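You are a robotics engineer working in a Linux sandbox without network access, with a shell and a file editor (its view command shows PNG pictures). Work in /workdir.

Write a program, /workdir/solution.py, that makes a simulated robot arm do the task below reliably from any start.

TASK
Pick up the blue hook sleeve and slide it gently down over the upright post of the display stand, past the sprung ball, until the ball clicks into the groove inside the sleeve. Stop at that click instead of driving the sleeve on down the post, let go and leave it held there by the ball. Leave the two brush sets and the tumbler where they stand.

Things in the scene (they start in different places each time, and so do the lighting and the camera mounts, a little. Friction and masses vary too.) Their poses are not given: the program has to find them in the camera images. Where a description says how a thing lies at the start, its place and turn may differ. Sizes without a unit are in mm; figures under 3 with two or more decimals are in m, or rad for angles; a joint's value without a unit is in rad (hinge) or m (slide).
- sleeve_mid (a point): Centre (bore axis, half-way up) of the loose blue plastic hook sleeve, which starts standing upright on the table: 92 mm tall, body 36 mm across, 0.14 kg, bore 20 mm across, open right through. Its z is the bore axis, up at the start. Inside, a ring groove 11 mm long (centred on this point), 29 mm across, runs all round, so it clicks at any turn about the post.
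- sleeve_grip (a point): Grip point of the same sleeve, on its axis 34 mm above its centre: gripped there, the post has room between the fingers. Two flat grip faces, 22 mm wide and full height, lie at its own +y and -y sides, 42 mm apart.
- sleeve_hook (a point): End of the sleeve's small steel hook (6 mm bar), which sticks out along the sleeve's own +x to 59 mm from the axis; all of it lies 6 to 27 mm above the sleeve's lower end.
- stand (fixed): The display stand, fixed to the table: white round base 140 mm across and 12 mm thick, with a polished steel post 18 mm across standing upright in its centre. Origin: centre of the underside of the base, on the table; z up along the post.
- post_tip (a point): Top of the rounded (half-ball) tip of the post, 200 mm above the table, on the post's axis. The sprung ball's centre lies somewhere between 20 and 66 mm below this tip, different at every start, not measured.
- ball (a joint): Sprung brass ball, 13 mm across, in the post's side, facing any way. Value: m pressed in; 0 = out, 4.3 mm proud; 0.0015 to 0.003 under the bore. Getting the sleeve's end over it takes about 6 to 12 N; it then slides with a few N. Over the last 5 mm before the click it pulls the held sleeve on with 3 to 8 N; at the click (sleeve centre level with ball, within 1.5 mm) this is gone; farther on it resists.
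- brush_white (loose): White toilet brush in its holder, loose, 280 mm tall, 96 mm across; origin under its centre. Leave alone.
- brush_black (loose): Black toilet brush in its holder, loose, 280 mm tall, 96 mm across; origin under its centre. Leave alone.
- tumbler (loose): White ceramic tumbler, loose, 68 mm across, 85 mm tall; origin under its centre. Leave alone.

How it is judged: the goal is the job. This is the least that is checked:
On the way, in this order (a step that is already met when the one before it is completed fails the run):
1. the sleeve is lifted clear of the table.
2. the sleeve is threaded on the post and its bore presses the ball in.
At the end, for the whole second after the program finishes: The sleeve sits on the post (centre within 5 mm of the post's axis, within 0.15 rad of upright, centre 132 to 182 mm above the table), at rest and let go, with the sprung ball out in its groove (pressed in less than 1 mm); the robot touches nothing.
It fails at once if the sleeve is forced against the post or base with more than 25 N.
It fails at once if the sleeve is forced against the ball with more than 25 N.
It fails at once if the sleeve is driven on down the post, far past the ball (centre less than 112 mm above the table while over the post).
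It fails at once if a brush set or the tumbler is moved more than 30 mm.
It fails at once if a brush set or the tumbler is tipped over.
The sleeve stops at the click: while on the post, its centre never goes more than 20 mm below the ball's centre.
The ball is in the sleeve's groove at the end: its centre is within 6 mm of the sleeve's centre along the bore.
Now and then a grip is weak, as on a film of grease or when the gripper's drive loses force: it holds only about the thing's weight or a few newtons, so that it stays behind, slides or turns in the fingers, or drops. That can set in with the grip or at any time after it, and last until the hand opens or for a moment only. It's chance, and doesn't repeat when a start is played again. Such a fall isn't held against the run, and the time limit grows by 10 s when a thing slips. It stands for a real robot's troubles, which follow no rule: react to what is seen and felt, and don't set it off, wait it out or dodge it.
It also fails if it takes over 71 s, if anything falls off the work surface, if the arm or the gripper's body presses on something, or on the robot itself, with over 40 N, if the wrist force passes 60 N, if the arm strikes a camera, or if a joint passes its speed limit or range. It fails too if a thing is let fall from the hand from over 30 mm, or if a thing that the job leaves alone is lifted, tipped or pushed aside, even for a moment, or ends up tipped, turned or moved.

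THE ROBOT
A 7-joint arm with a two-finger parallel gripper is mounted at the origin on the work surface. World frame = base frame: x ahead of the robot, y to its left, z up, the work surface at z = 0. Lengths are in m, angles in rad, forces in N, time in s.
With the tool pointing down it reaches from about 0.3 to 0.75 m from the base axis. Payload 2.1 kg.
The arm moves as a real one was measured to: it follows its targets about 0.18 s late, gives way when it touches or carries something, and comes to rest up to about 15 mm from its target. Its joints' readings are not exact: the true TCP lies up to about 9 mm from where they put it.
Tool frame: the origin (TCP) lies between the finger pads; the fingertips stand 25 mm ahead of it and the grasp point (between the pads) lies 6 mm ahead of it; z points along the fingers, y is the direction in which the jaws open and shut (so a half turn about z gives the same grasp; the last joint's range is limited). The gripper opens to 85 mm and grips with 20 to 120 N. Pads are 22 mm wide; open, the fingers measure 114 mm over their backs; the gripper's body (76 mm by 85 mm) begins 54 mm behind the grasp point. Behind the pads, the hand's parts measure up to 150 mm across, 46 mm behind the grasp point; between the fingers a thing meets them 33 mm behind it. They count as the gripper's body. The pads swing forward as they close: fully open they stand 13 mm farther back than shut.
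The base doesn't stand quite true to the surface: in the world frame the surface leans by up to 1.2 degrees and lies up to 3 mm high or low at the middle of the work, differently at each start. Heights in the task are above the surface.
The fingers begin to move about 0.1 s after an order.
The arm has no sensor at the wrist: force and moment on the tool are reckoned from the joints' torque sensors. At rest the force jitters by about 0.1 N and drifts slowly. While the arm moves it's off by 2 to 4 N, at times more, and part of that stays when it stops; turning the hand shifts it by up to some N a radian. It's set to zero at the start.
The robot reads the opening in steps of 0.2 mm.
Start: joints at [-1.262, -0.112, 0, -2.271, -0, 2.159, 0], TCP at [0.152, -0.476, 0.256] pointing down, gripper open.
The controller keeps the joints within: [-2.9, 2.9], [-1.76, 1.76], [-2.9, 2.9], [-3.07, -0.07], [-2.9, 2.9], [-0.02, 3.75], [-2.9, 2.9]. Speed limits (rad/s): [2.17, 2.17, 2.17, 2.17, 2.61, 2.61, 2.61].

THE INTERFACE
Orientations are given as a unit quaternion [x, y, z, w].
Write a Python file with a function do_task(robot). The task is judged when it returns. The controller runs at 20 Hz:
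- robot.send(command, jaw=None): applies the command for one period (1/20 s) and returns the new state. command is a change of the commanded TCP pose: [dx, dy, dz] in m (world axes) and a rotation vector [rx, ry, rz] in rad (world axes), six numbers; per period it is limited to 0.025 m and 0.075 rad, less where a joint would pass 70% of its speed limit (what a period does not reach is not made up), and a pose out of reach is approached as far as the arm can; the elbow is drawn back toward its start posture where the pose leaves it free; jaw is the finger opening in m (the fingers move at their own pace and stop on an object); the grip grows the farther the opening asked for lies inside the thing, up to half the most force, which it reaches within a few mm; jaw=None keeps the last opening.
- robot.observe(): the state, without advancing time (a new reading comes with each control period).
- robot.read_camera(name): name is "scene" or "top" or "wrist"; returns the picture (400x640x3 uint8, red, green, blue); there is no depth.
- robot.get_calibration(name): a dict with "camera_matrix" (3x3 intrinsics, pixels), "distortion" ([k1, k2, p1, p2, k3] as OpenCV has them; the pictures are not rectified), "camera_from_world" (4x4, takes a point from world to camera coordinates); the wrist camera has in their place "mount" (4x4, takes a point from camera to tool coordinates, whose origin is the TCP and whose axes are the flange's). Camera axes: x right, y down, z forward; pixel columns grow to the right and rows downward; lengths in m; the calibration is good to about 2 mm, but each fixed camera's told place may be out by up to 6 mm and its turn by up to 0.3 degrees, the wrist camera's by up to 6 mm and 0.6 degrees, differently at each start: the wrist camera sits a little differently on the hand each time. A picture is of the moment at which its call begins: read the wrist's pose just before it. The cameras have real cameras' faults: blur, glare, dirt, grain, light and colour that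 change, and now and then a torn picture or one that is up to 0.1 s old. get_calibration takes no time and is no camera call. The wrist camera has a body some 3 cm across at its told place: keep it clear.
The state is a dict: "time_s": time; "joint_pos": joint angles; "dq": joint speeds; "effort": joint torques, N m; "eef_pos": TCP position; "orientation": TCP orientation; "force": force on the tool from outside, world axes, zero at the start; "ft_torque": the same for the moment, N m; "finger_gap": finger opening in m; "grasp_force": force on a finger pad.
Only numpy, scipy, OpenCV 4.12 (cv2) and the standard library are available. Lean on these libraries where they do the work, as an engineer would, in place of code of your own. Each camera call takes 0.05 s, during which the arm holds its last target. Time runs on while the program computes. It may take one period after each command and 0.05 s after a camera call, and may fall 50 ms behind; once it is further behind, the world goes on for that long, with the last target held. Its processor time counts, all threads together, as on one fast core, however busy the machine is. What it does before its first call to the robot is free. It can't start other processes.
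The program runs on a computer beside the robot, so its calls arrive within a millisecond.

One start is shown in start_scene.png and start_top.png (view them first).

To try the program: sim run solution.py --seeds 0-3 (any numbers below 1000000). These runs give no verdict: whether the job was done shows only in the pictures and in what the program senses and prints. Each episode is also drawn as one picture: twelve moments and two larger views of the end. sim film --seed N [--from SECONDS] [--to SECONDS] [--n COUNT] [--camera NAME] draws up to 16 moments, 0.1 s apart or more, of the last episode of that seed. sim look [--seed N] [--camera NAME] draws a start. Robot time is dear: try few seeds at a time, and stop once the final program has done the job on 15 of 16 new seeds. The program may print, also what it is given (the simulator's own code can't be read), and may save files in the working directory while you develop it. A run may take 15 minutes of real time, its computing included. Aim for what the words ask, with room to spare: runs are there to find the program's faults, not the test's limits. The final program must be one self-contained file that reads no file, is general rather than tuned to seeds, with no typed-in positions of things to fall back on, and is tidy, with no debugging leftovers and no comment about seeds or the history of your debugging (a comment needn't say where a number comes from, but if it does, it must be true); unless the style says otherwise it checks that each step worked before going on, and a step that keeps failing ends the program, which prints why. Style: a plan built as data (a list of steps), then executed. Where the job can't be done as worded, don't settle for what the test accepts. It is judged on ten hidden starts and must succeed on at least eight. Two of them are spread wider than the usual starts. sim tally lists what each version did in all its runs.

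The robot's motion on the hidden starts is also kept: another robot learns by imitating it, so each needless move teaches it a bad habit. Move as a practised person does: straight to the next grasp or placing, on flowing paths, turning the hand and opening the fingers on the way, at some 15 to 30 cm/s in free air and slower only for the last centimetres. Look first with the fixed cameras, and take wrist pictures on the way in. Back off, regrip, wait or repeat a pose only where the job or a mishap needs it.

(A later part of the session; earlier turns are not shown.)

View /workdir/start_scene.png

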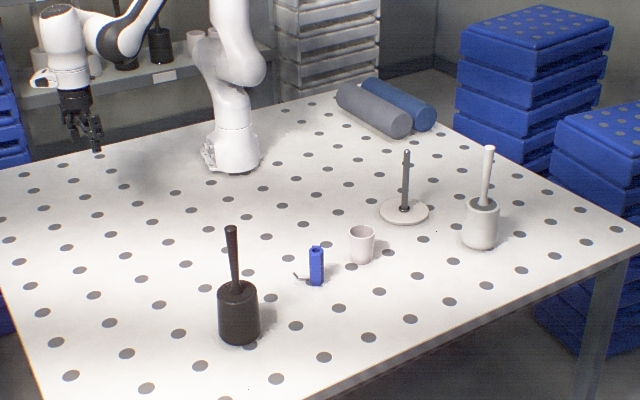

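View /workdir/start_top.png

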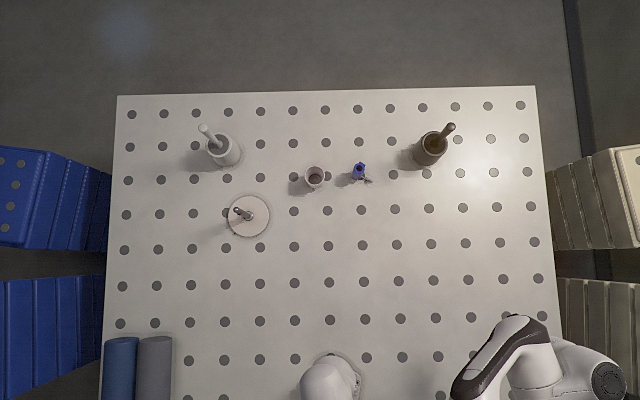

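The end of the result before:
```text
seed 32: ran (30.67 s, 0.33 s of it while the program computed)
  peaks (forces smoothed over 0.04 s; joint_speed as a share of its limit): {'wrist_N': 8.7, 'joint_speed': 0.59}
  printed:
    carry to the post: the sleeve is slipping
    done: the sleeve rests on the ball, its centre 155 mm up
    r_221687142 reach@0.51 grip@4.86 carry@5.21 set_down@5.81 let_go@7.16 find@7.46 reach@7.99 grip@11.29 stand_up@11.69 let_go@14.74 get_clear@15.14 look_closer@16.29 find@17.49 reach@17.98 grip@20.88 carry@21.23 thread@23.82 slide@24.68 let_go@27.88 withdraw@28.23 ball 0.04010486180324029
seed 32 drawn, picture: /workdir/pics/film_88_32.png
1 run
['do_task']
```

```bash
cd /workdir && sim film --seed 32 --from 5.3 --to 7.6 --n 16 --camera wrist; python - <<'E'
import pickle,numpy as np
np.set_printoptions(precision=4,suppress=True,linewidth=200)
L=pickle.load(open('data/r_221687142.pkl','rb'))
for s in L['steps']:
    if 5.1<s['t']<7.5: print(s['ph'],round(s['t'],2),s['target'][:3,3],s['hand'][:3,3],None if s['held'] is None else s['held'][:3,3],round(s['state']['finger_gap'],4),round(s['state']['grasp_force'],1),np.round(s['state']['force'],1))
E
```

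```text
picture: /workdir/pics/part_1_32.png
grip 5.11 [0.4503 0.1501 0.0856] [0.4512 0.1502 0.0854] None 0.041 61.6 [-0.2 -0.4 -1.2]
carry 5.21 [0.4503 0.15   0.0883] [0.4517 0.1506 0.0856] [ 0.     -0.0001  0.0868] 0.041 61.4 [ 1.  -0.8 -1.8]
carry 5.26 [0.4503 0.15   0.0922] [0.4517 0.1506 0.0854] [ 0.     -0.0001  0.0868] 0.041 61.6 [ 1.  -1.  -1.7]
carry 5.36 [0.4503 0.1498 0.098 ] [0.4518 0.1507 0.0854] [-0.0001 -0.0001  0.0866] 0.041 61.9 [-0.1 -0.6 -0.4]
carry 5.41 [0.4503 0.1495 0.1044] [0.4519 0.1507 0.0855] [-0.0001 -0.0001  0.0866] 0.041 61.6 [ 0.3 -0.2 -2.5]
carry 5.46 [0.4503 0.1483 0.1174] [0.4522 0.1507 0.0859] [-0.0001 -0.0001  0.0866] 0.041 61.6 [ 0.3  0.  -3.4]
carry 5.56 [0.4503 0.146  0.1335] [0.453  0.1499 0.0912] [-0.0001 -0.0002  0.0865] 0.041 61.6 [ 1.3  0.2 -4.3]
carry 5.61 [0.4503 0.1437 0.1459] [0.4537 0.1493 0.0968] [-0.0001 -0.0002  0.0865] 0.041 61.6 [-0.2  1.6 -3.3]
carry 5.66 [0.4502 0.1388 0.1655] [0.4544 0.1484 0.1046] [-0.0001 -0.0002  0.0865] 0.041 61.6 [ 0.9  1.3 -3.9]
carry 5.76 [0.4501 0.1326 0.1848] [0.4567 0.1452 0.1294] [-0.0002 -0.0002  0.0865] 0.045 0.0 [ 1.   0.8 -2.3]
set_down 5.81 [0.4514 0.1311 0.1839] [0.4579 0.143  0.1443] [-0.0002 -0.0002  0.0865] 0.045 0.0 [ 0.7  2.1 -0.1]
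set_down 5.86 [0.4537 0.1293 0.1789] [0.4584 0.1402 0.1594] [-0.0002 -0.0002  0.0865] 0.045 0.0 [ 1.4  2.1 -1.5]
set_down 5.96 [0.4563 0.1283 0.1702] [0.4568 0.1329 0.1827] [-0.0002 -0.0002  0.0865] 0.045 0.0 [1.2 1.2 2. ]
set_down 6.01 [0.4582 0.1279 0.1625] [0.4569 0.131  0.1881] [-0.0002 -0.0002  0.0865] 0.045 0.0 [1.1 2.4 0.5]
set_down 6.06 [0.4609 0.1278 0.1492] [0.4571 0.1299 0.1892] [-0.0002 -0.0002  0.0865] 0.045 0.0 [2.7 2.2 1. ]
set_down 6.16 [0.463  0.128  0.1375] [0.4563 0.1287 0.1797] [-0.0002 -0.0002  0.0865] 0.045 0.0 [1.4 0.6 1.5]
set_down 6.21 [0.4641 0.1282 0.1307] [0.4556 0.1285 0.1715] [-0.0002 -0.0002  0.0865] 0.045 0.0 [1.5 2.  2.2]
set_down 6.26 [0.4654 0.1286 0.1219] [0.4552 0.1286 0.1615] [-0.0002 -0.0002  0.0865] 0.045 0.0 [ 1.5 -0.5  1.4]
set_down 6.36 [0.4663 0.1288 0.1143] [0.4568 0.1311 0.1386] [-0.0002 -0.0002  0.0865] 0.045 0.0 [ 0.9  1.3 -0.5]
set_down 6.41 [0.4667 0.129  0.1099] [0.4574 0.1314 0.1286] [-0.0002 -0.0002  0.0865] 0.045 0.0 [1.3 1.2 0.9]
set_down 6.46 [0.467  0.1291 0.1041] [0.4581 0.1314 0.1199] [-0.0002 -0.0002  0.0865] 0.045 0.0 [-0.8  0.2  0.7]
set_down 6.56 [0.467  0.1291 0.0992] [0.4591 0.1305 0.1068] [-0.0002 -0.0002  0.0865] 0.045 0.0 [-0.3  2.2 -0.6]
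set_down 6.61 [0.467  0.1291 0.0964] [0.4594 0.1301 0.1026] [-0.0002 -0.0002  0.0865] 0.045 0.0 [-0.3  1.4 -1. ]
set_down 6.66 [0.467  0.1291 0.0927] [0.4598 0.1299 0.0996] [-0.0002 -0.0002  0.0865] 0.045 0.0 [1.  0.4 0.3]
set_down 6.76 [0.467  0.1291 0.0895] [0.4606 0.1297 0.0958] [-0.0002 -0.0002  0.0865] 0.045 0.0 [ 0.6  0.2 -0.4]
set_down 6.81 [0.467  0.1291 0.0877] [0.4609 0.1297 0.0946] [-0.0002 -0.0002  0.0865] 0.045 0.0 [1.3 1.  0.3]
set_down 6.86 [0.467  0.1291 0.086 ] [0.4613 0.1297 0.0937] [-0.0002 -0.0002  0.0865] 0.045 0.0 [1.2 1.3 0.5]
set_down 6.96 [0.467  0.1291 0.0855] [0.4622 0.1293 0.0913] [-0.0002 -0.0002  0.0865] 0.045 0.0 [-0.4  0.6  1. ]
set_down 7.01 [0.467  0.1291 0.0855] [0.4625 0.129  0.0899] [-0.0002 -0.0002  0.0865] 0.045 0.0 [-1.2  2.   0.8]
set_down 7.06 [0.467  0.1291 0.0855] [0.4629 0.1287 0.0886] [-0.0002 -0.0002  0.0865] 0.045 0.0 [-0.   2.7 -0.2]
set_down 7.11 [0.467  0.1291 0.0855] [0.4634 0.1285 0.0873] [-0.0002 -0.0002  0.0865] 0.045 0.0 [-0.2  1.4 -0.2]
let_go 7.16 [0.467  0.1291 0.0873] [0.4639 0.1284 0.0861] [-0.0002 -0.0002  0.0865] 0.045 0.0 [-0.6  0.1 -1.7]
let_go 7.21 [0.467  0.1291 0.0873] [0.4643 0.1283 0.0851] [-0.0002 -0.0002  0.0865] 0.045 0.0 [ 0.1  1.  -1.4]
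let_go 7.26 [0.467  0.1291 0.0873] [0.4644 0.1284 0.0846] [-0.0002 -0.0002  0.0865] 0.045 0.0 [-0.1  0.2 -0.9]
let_go 7.31 [0.467  0.1291 0.0873] [0.4644 0.1285 0.0845] [-0.0002 -0.0002  0.0865] 0.045 0.0 [-0.6  0.1 -0.2]
let_go 7.36 [0.467  0.1291 0.0873] [0.4646 0.1287 0.0846] [-0.0002 -0.0002  0.0865] 0.0508 0.0 [-0.7  0.2 -0.6]
let_go 7.41 [0.467  0.1291 0.0873] [0.4646 0.1288 0.0846] [-0.0002 -0.0002  0.0865] 0.0582 0.0 [-1.   0.3 -0.5]
find 7.46 [0.467  0.1291 0.0873] [0.4647 0.129  0.0847] None 0.0655 0.0 [-1.3  0.5 -0.3]
```

View /workdir/pics/part_1_32.png

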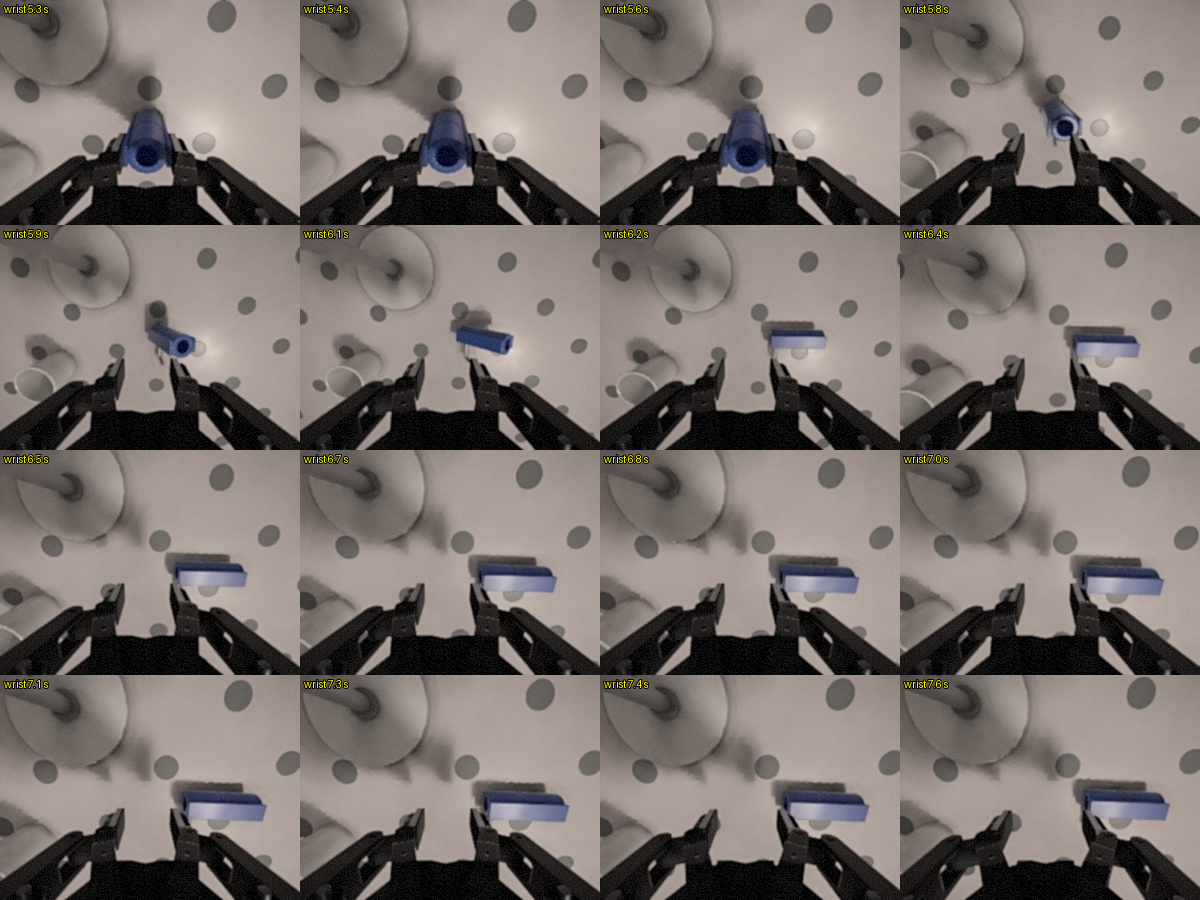

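```bash
cd /workdir && python - <<'E'
import pickle,numpy as np,glob
for f in sorted(glob.glob('data/r_*.pkl'))[:18]:
    L=pickle.load(open(f,'rb'))
    S=[s for s in L['steps'] if s['ph'] in('carry','thread','slide','set_down')]
    w=[i for i,s in enumerate(S) if s['state']['grasp_force']<40]
    if w:
        print(f,len(w))
        print('  ',' '.join('%s:%.2f/%.0f/%.1f/%.0f'%(s['ph'][:2],s['t'],s['state']['finger_gap']*1e3,s['state']['grasp_force'],s['hand'][2,3]*1e3) for s in S[max(w[0]-1,0):w[0]+18]))
E
```

```text
data/r_217647151.pkl 7
   ca:5.67/41/61.1/84 ca:5.78/42/8.6/86 ca:5.83/42/5.8/88 ca:5.88/42/5.2/92 ca:5.97/42/3.3/105 ca:6.03/42/3.0/114 ca:6.08/34/0.0/124 ca:6.17/28/0.0/148
data/r_217662579.pkl 29
   th:8.97/41/61.0/278 th:9.02/41/33.1/276 sl:9.07/42/22.4/275 sl:9.12/42/21.0/274 sl:9.17/42/20.8/272 sl:9.22/42/20.8/270 sl:9.32/42/20.7/267 sl:9.37/42/20.7/265 sl:9.42/42/20.7/264 sl:9.47/42/20.7/262 sl:9.57/42/20.7/259 sl:9.62/42/20.7/258 sl:9.67/42/20.7/256 sl:9.72/42/20.7/255 sl:9.82/42/20.7/252 sl:9.87/42/20.8/250 sl:9.92/42/20.8/249 sl:9.97/42/20.8/247 sl:10.07/42/20.8/244
data/r_217686615.pkl 7
   ca:5.02/41/60.9/86 ca:5.12/42/11.4/87 ca:5.17/42/4.6/87 ca:5.22/42/4.0/89 ca:5.32/42/2.7/100 ca:5.37/42/1.8/109 ca:5.42/39/0.0/120 ca:5.52/28/0.0/148
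data/r_217706544.pkl 1
   sl:10.53/41/62.7/212 sl:10.62/41/34.3/209 sl:10.68/41/67.9/208 sl:10.72/41/68.0/207 sl:10.78/41/67.9/205 sl:10.88/41/67.9/203 sl:10.93/41/67.9/201 sl:10.97/41/67.9/200 sl:11.03/41/68.0/198 sl:11.12/41/68.0/196 sl:11.18/41/68.0/195 sl:11.22/41/67.9/194 sl:11.28/41/67.8/192 sl:11.38/41/67.6/188 sl:11.43/41/68.4/186 sl:11.47/41/68.1/185 sl:11.53/41/68.1/185 sl:11.62/41/68.0/185 sl:11.68/41/68.0/185
data/r_218457106.pkl 12
   ca:5.62/41/61.6/101 ca:5.67/46/0.0/110 se:5.72/46/0.0/121 se:5.77/46/0.0/134 se:5.87/46/0.0/158 se:5.92/46/0.0/166 se:5.97/46/0.0/170 se:6.07/46/0.0/168 se:6.12/46/0.0/164 se:6.17/46/0.0/159 se:6.27/40/0.0/144 se:6.32/33/0.0/138 se:6.37/27/0.0/132
```

```bash
cd /workdir && sim run solution.py --seeds 200-203
```

```text
seed 200: ran (15.54 s, 0.14 s of it while the program computed)
  peaks (forces smoothed over 0.04 s; joint_speed as a share of its limit): {'wrist_N': 7.1, 'joint_speed': 0.27}
  printed:
    done: the sleeve rests on the ball, its centre 143 mm up
seed 201: ran (15.39 s, 0.14 s of it while the program computed)
  peaks (forces smoothed over 0.04 s; joint_speed as a share of its limit): {'wrist_N': 8.25, 'joint_speed': 0.41}
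  printed:
    done: the sleeve rests on the ball, its centre 157 mm up
seed 202: ran (14.02 s, 0.12 s of it while the program computed)
  peaks (forces smoothed over 0.04 s; joint_speed as a share of its limit): {'wrist_N': 8.24, 'joint_speed': 0.34}
  printed:
    done: the sleeve rests on the ball, its centre 167 mm up
seed 203: ran (15.65 s, 0.15 s of it while the program computed)
  peaks (forces smoothed over 0.04 s; joint_speed as a share of its limit): {'wrist_N': 9.65, 'joint_speed': 0.49}
  printed:
    done: the sleeve rests on the ball, its centre 137 mm up
seed 200 drawn, picture: /workdir/pics/film_92_200.png
seed 201 drawn, picture: /workdir/pics/film_92_201.png
seed 202 drawn, picture: /workdir/pics/film_92_202.png
seed 203 drawn, picture: /workdir/pics/film_92_203.png
4 run
```

View /workdir/pics/film_92_203.png

```bash
cd /workdir && sim run solution.py --seeds 204-207
```

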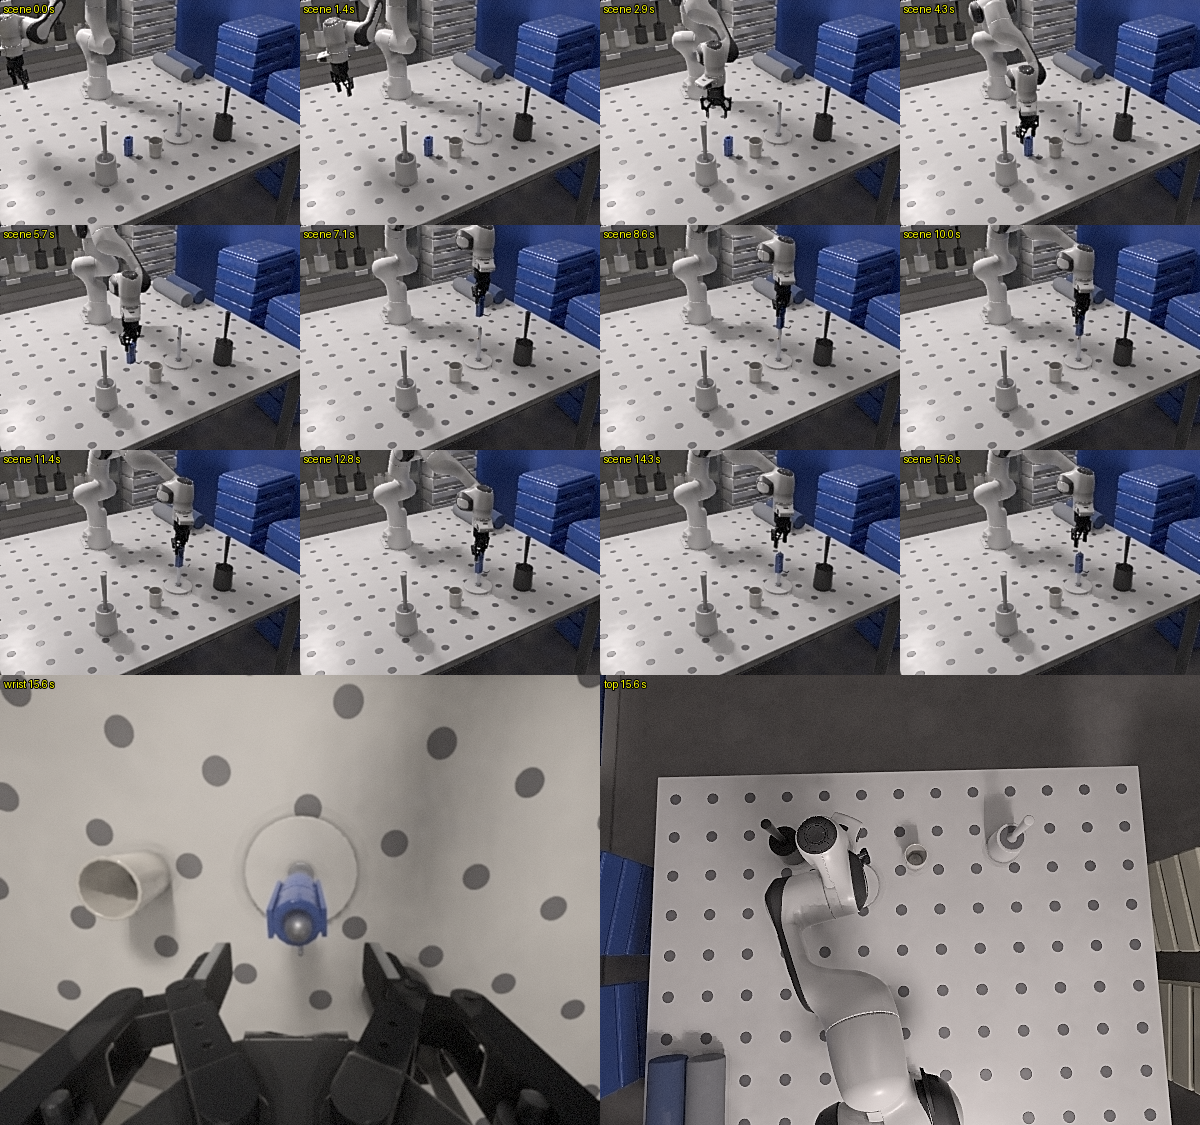

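```text
seed 204: ran (15.73 s, 0.18 s of it while the program computed)
  peaks (forces smoothed over 0.04 s; joint_speed as a share of its limit): {'wrist_N': 7.55, 'joint_speed': 0.44}
  printed:
    done: the sleeve rests on the ball, its centre 134 mm up
seed 205: ran (18.26 s, 0.31 s of it while the program computed)
  peaks (forces smoothed over 0.04 s; joint_speed as a share of its limit): {'wrist_N': 6.5, 'joint_speed': 0.39}
  printed:
    carry to the post: the sleeve is slipping
    set the sleeve down: the sleeve has left the fingers
    done: the sleeve rests on the ball, its centre 159 mm up
seed 206: ran (14.52 s, 0.23 s of it while the program computed)
  peaks (forces smoothed over 0.04 s; joint_speed as a share of its limit): {'wrist_N': 6.74, 'joint_speed': 0.29}
  printed:
    done: the sleeve rests on the ball, its centre 174 mm up
seed 207: ran (14.52 s, 0.17 s of it while the program computed)
  peaks (forces smoothed over 0.04 s; joint_speed as a share of its limit): {'wrist_N': 7.71, 'joint_speed': 0.28}
  printed:
    done: the sleeve rests on the ball, its centre 159 mm up
seed 204 drawn, picture: /workdir/pics/film_96_204.png
seed 205 drawn, picture: /workdir/pics/film_96_205.png
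seed 206 drawn, picture: /workdir/pics/film_96_206.png
seed 207 drawn, picture: /workdir/pics/film_96_207.png
4 run
```

View /workdir/pics/film_96_205.png

```bash
cd /workdir && sim run solution.py --seeds 208-211
```

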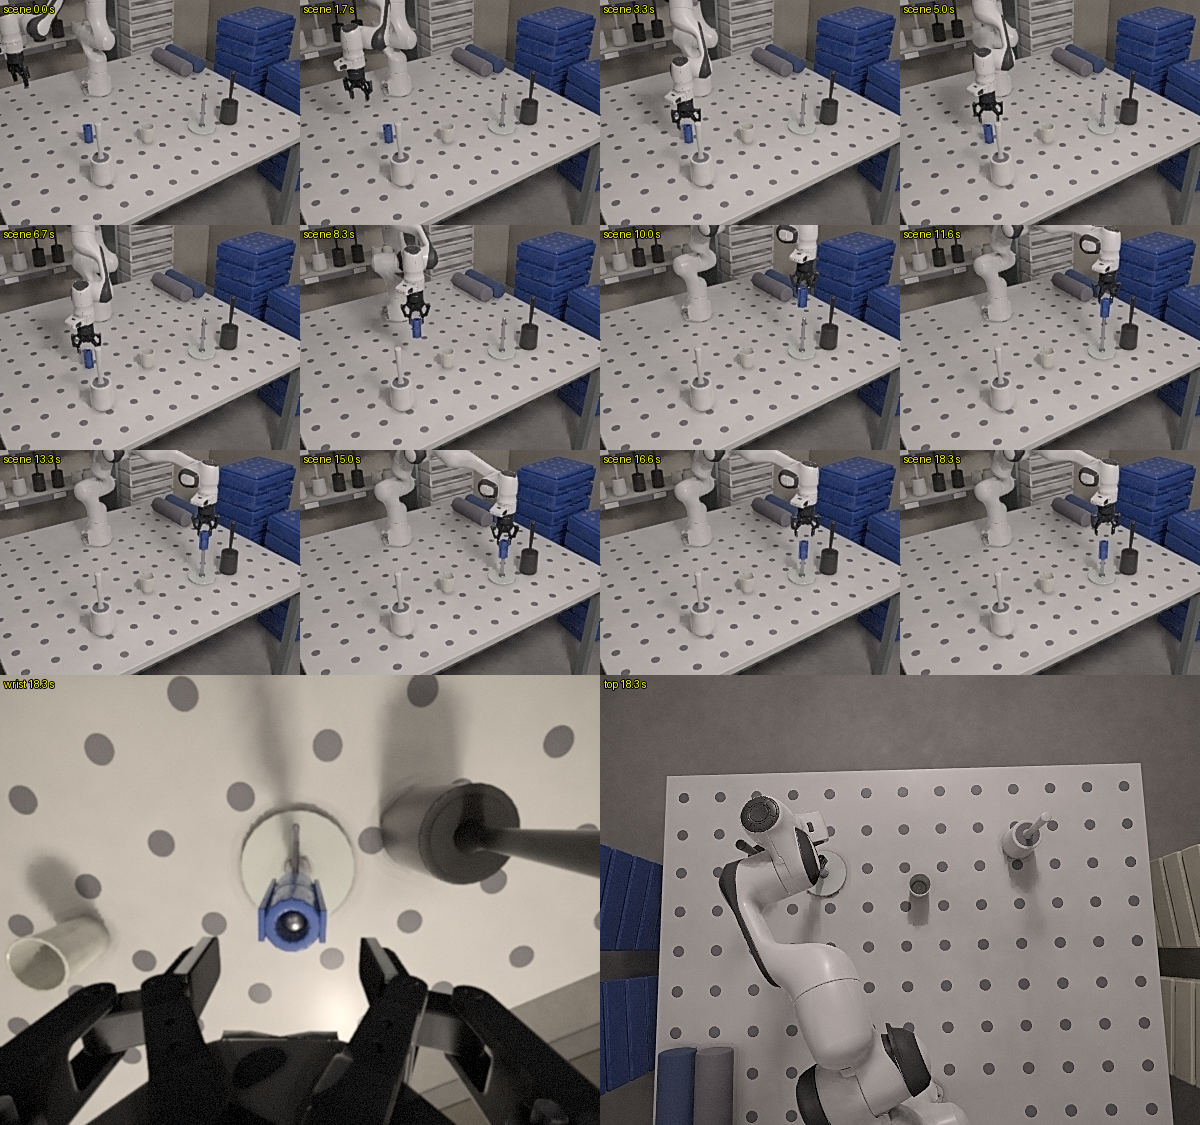

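```text
seed 208: ran (14.72 s, 0.17 s of it while the program computed)
  peaks (forces smoothed over 0.04 s; joint_speed as a share of its limit): {'wrist_N': 7.17, 'joint_speed': 0.29}
  printed:
    done: the sleeve rests on the ball, its centre 174 mm up
seed 209: ran (14.78 s, 0.18 s of it while the program computed)
  peaks (forces smoothed over 0.04 s; joint_speed as a share of its limit): {'wrist_N': 5.78, 'joint_speed': 0.35}
  printed:
    done: the sleeve rests on the ball, its centre 175 mm up
seed 210: ran (15.12 s, 0.17 s of it while the program computed)
  peaks (forces smoothed over 0.04 s; joint_speed as a share of its limit): {'wrist_N': 10.43, 'joint_speed': 0.34}
  printed:
    done: the sleeve rests on the ball, its centre 174 mm up
seed 211: ran (16.11 s, 0.16 s of it while the program computed)
  peaks (forces smoothed over 0.04 s; joint_speed as a share of its limit): {'wrist_N': 6.85, 'joint_speed': 0.29}
  printed:
    done: the sleeve rests on the ball, its centre 139 mm up
seed 208 drawn, picture: /workdir/pics/film_100_208.png
seed 209 drawn, picture: /workdir/pics/film_100_209.png
seed 210 drawn, picture: /workdir/pics/film_100_210.png
seed 211 drawn, picture: /workdir/pics/film_100_211.png
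4 run
```

```bash
cd /workdir && sim run solution.py --seeds 212-215; sim tally | tail -5
```

```text
seed 212: ran (14.57 s, 0.17 s of it while the program computed)
  peaks (forces smoothed over 0.04 s; joint_speed as a share of its limit): {'wrist_N': 6.62, 'joint_speed': 0.46}
  printed:
    done: the sleeve rests on the ball, its centre 178 mm up
seed 213: ran (14.44 s, 0.19 s of it while the program computed)
  peaks (forces smoothed over 0.04 s; joint_speed as a share of its limit): {'wrist_N': 9.12, 'joint_speed': 0.38}
  printed:
    done: the sleeve rests on the ball, its centre 168 mm up
seed 214: ran (14.58 s, 0.18 s of it while the program computed)
  peaks (forces smoothed over 0.04 s; joint_speed as a share of its limit): {'wrist_N': 6.18, 'joint_speed': 0.29}
  printed:
    done: the sleeve rests on the ball, its centre 143 mm up
seed 215: ran (14.6 s, 0.2 s of it while the program computed)
  peaks (forces smoothed over 0.04 s; joint_speed as a share of its limit): {'wrist_N': 8.29, 'joint_speed': 0.41}
  printed:
    done: the sleeve rests on the ball, its centre 142 mm up
seed 212 drawn, picture: /workdir/pics/film_104_212.png
seed 213 drawn, picture: /workdir/pics/film_104_213.png
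seed 214 drawn, picture: /workdir/pics/film_104_214.png
seed 215 drawn, picture: /workdir/pics/film_104_215.png
4 run
version 14, dev.py: 2 runs, on seeds 30-31; peak wrist force 7 N, highest fall 0 mm, largest shift of a thing to be left alone 0 mm
version 15, devt.py: 1 runs, on seeds 21; peak wrist force 7 N, highest fall 142 mm, largest shift of a thing to be left alone 13 mm
version 16, devt.py: 1 runs, on seeds 32; peak wrist force 8 N, highest fall 14 mm, largest shift of a thing to be left alone 0 mm
version 17, devt.py: 1 runs, on seeds 32; peak wrist force 9 N, highest fall 10 mm, largest shift of a thing to be left alone 0 mm
version 18, solution.py as it stands: 16 runs, on seeds 200-215; peak wrist force 10 N, highest fall 0 mm, largest shift of a thing to be left alone 0 mm
```

```bash
cd /workdir && python - <<'E'
import cv2,glob,numpy as np
T=[]
for s in range(200,216):
    im=cv2.imread(glob.glob(f'pics/film_*_{s}.png')[0])
    a=im[450:675,900:1200]; b=cv2.resize(im[750:1050,180:420],(180,225))
    t=np.hstack([a,b]); cv2.putText(t,str(s),(5,215),0,0.7,(0,255,255),2); T.append(t)
cv2.imwrite('pics/ends.png',np.vstack([np.hstack(T[i:i+4]) for i in range(0,16,4)]))
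E
sim film --seed 21 --from 5.6 --to 8.6 --n 16 --camera scene
```

View /workdir/pics/ends.png

```text
picture: /workdir/pics/part_2_21.png
```

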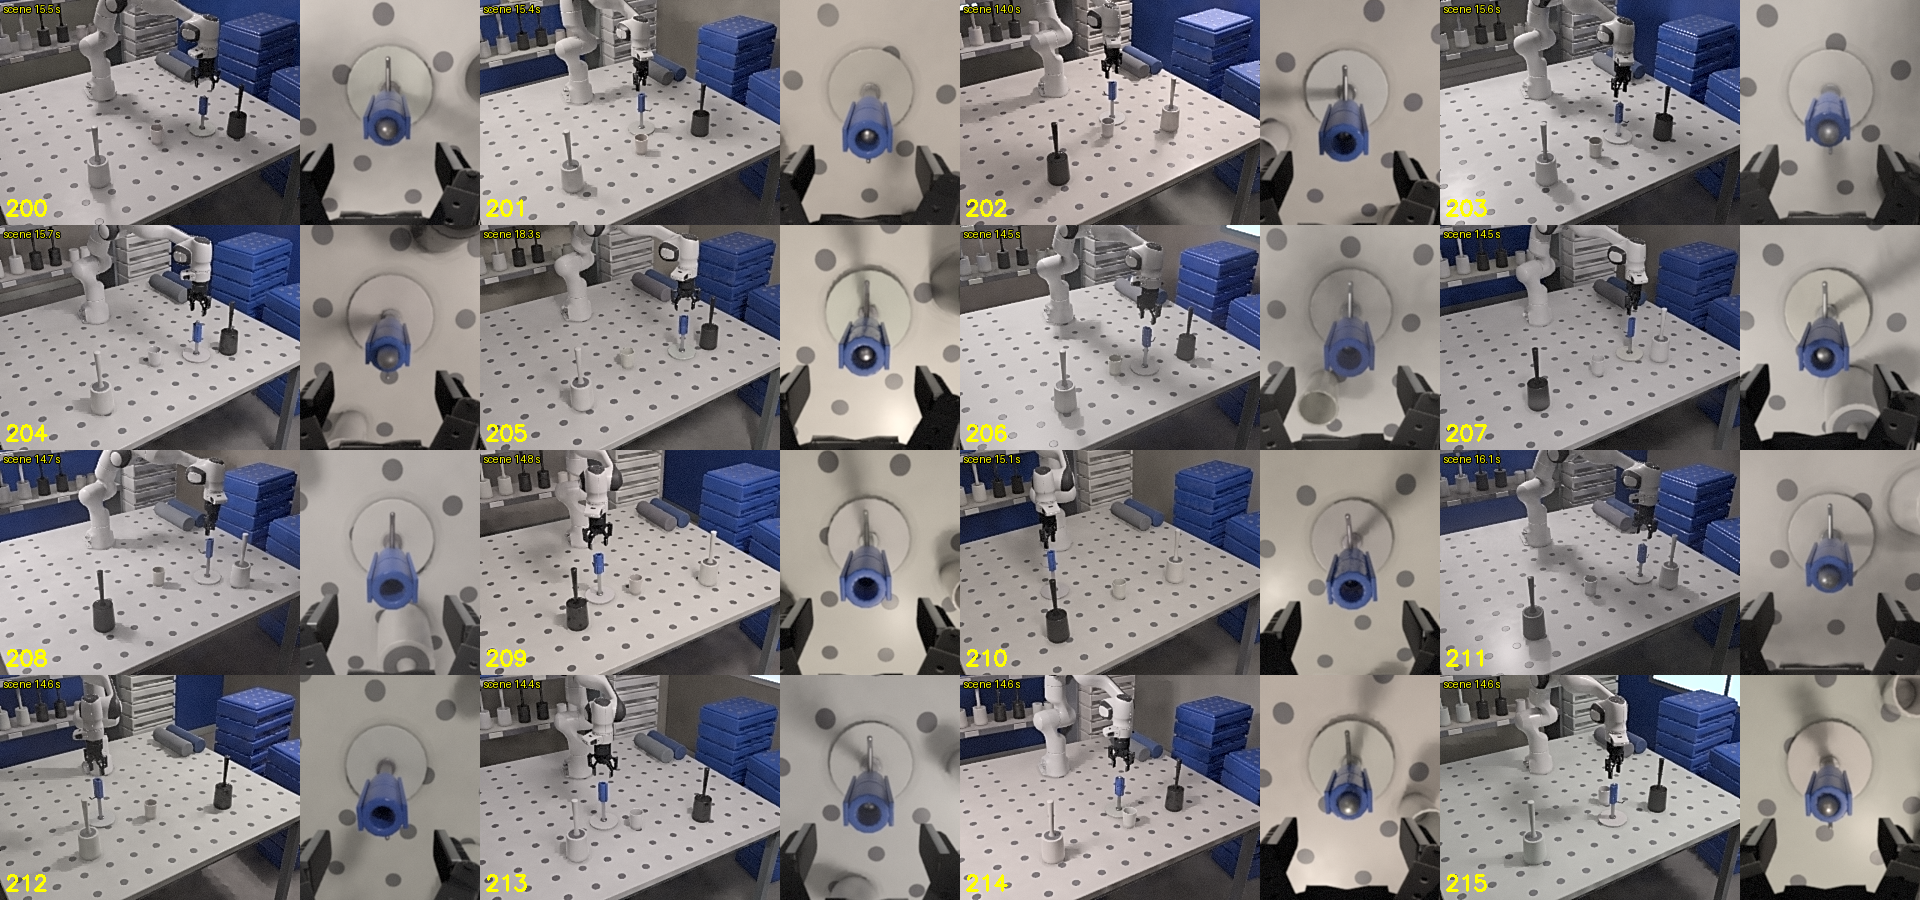

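View /workdir/pics/part_2_21.png

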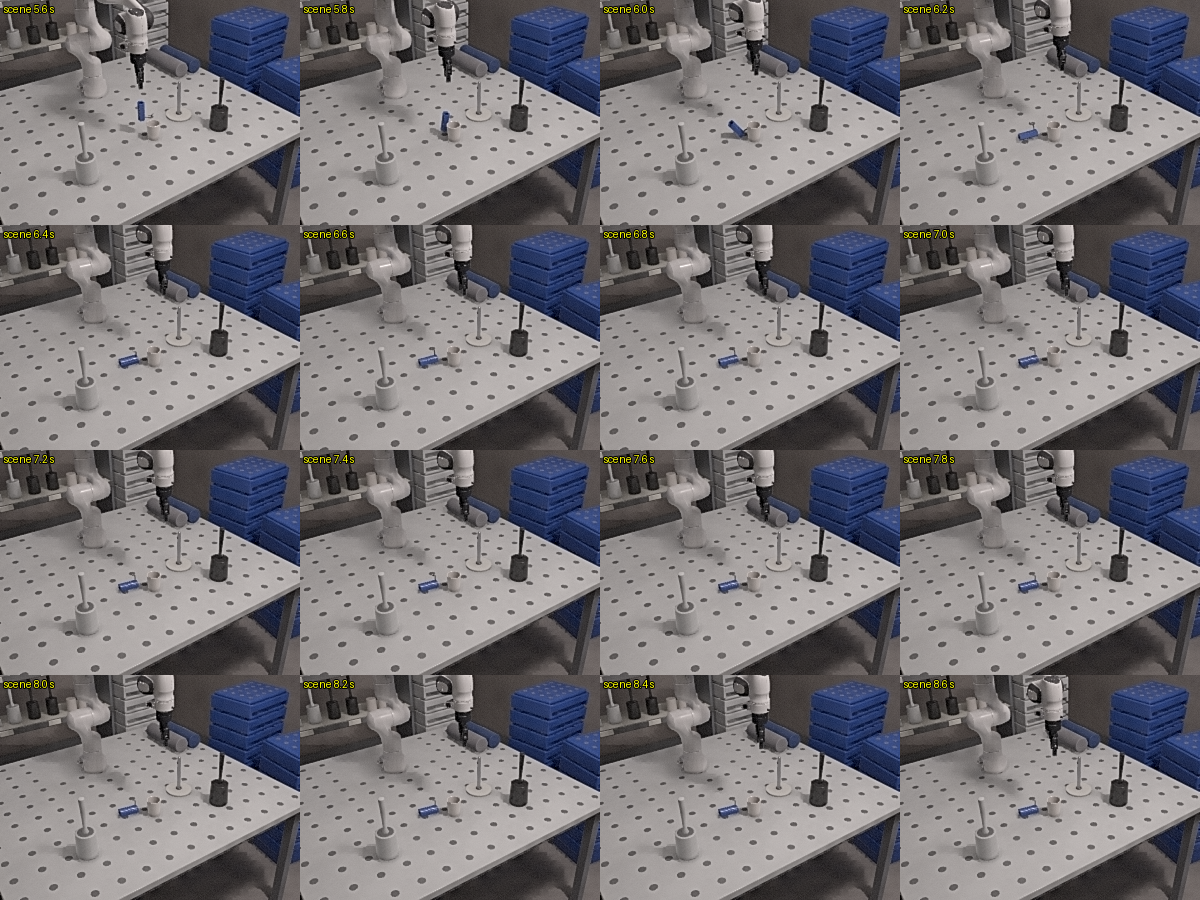

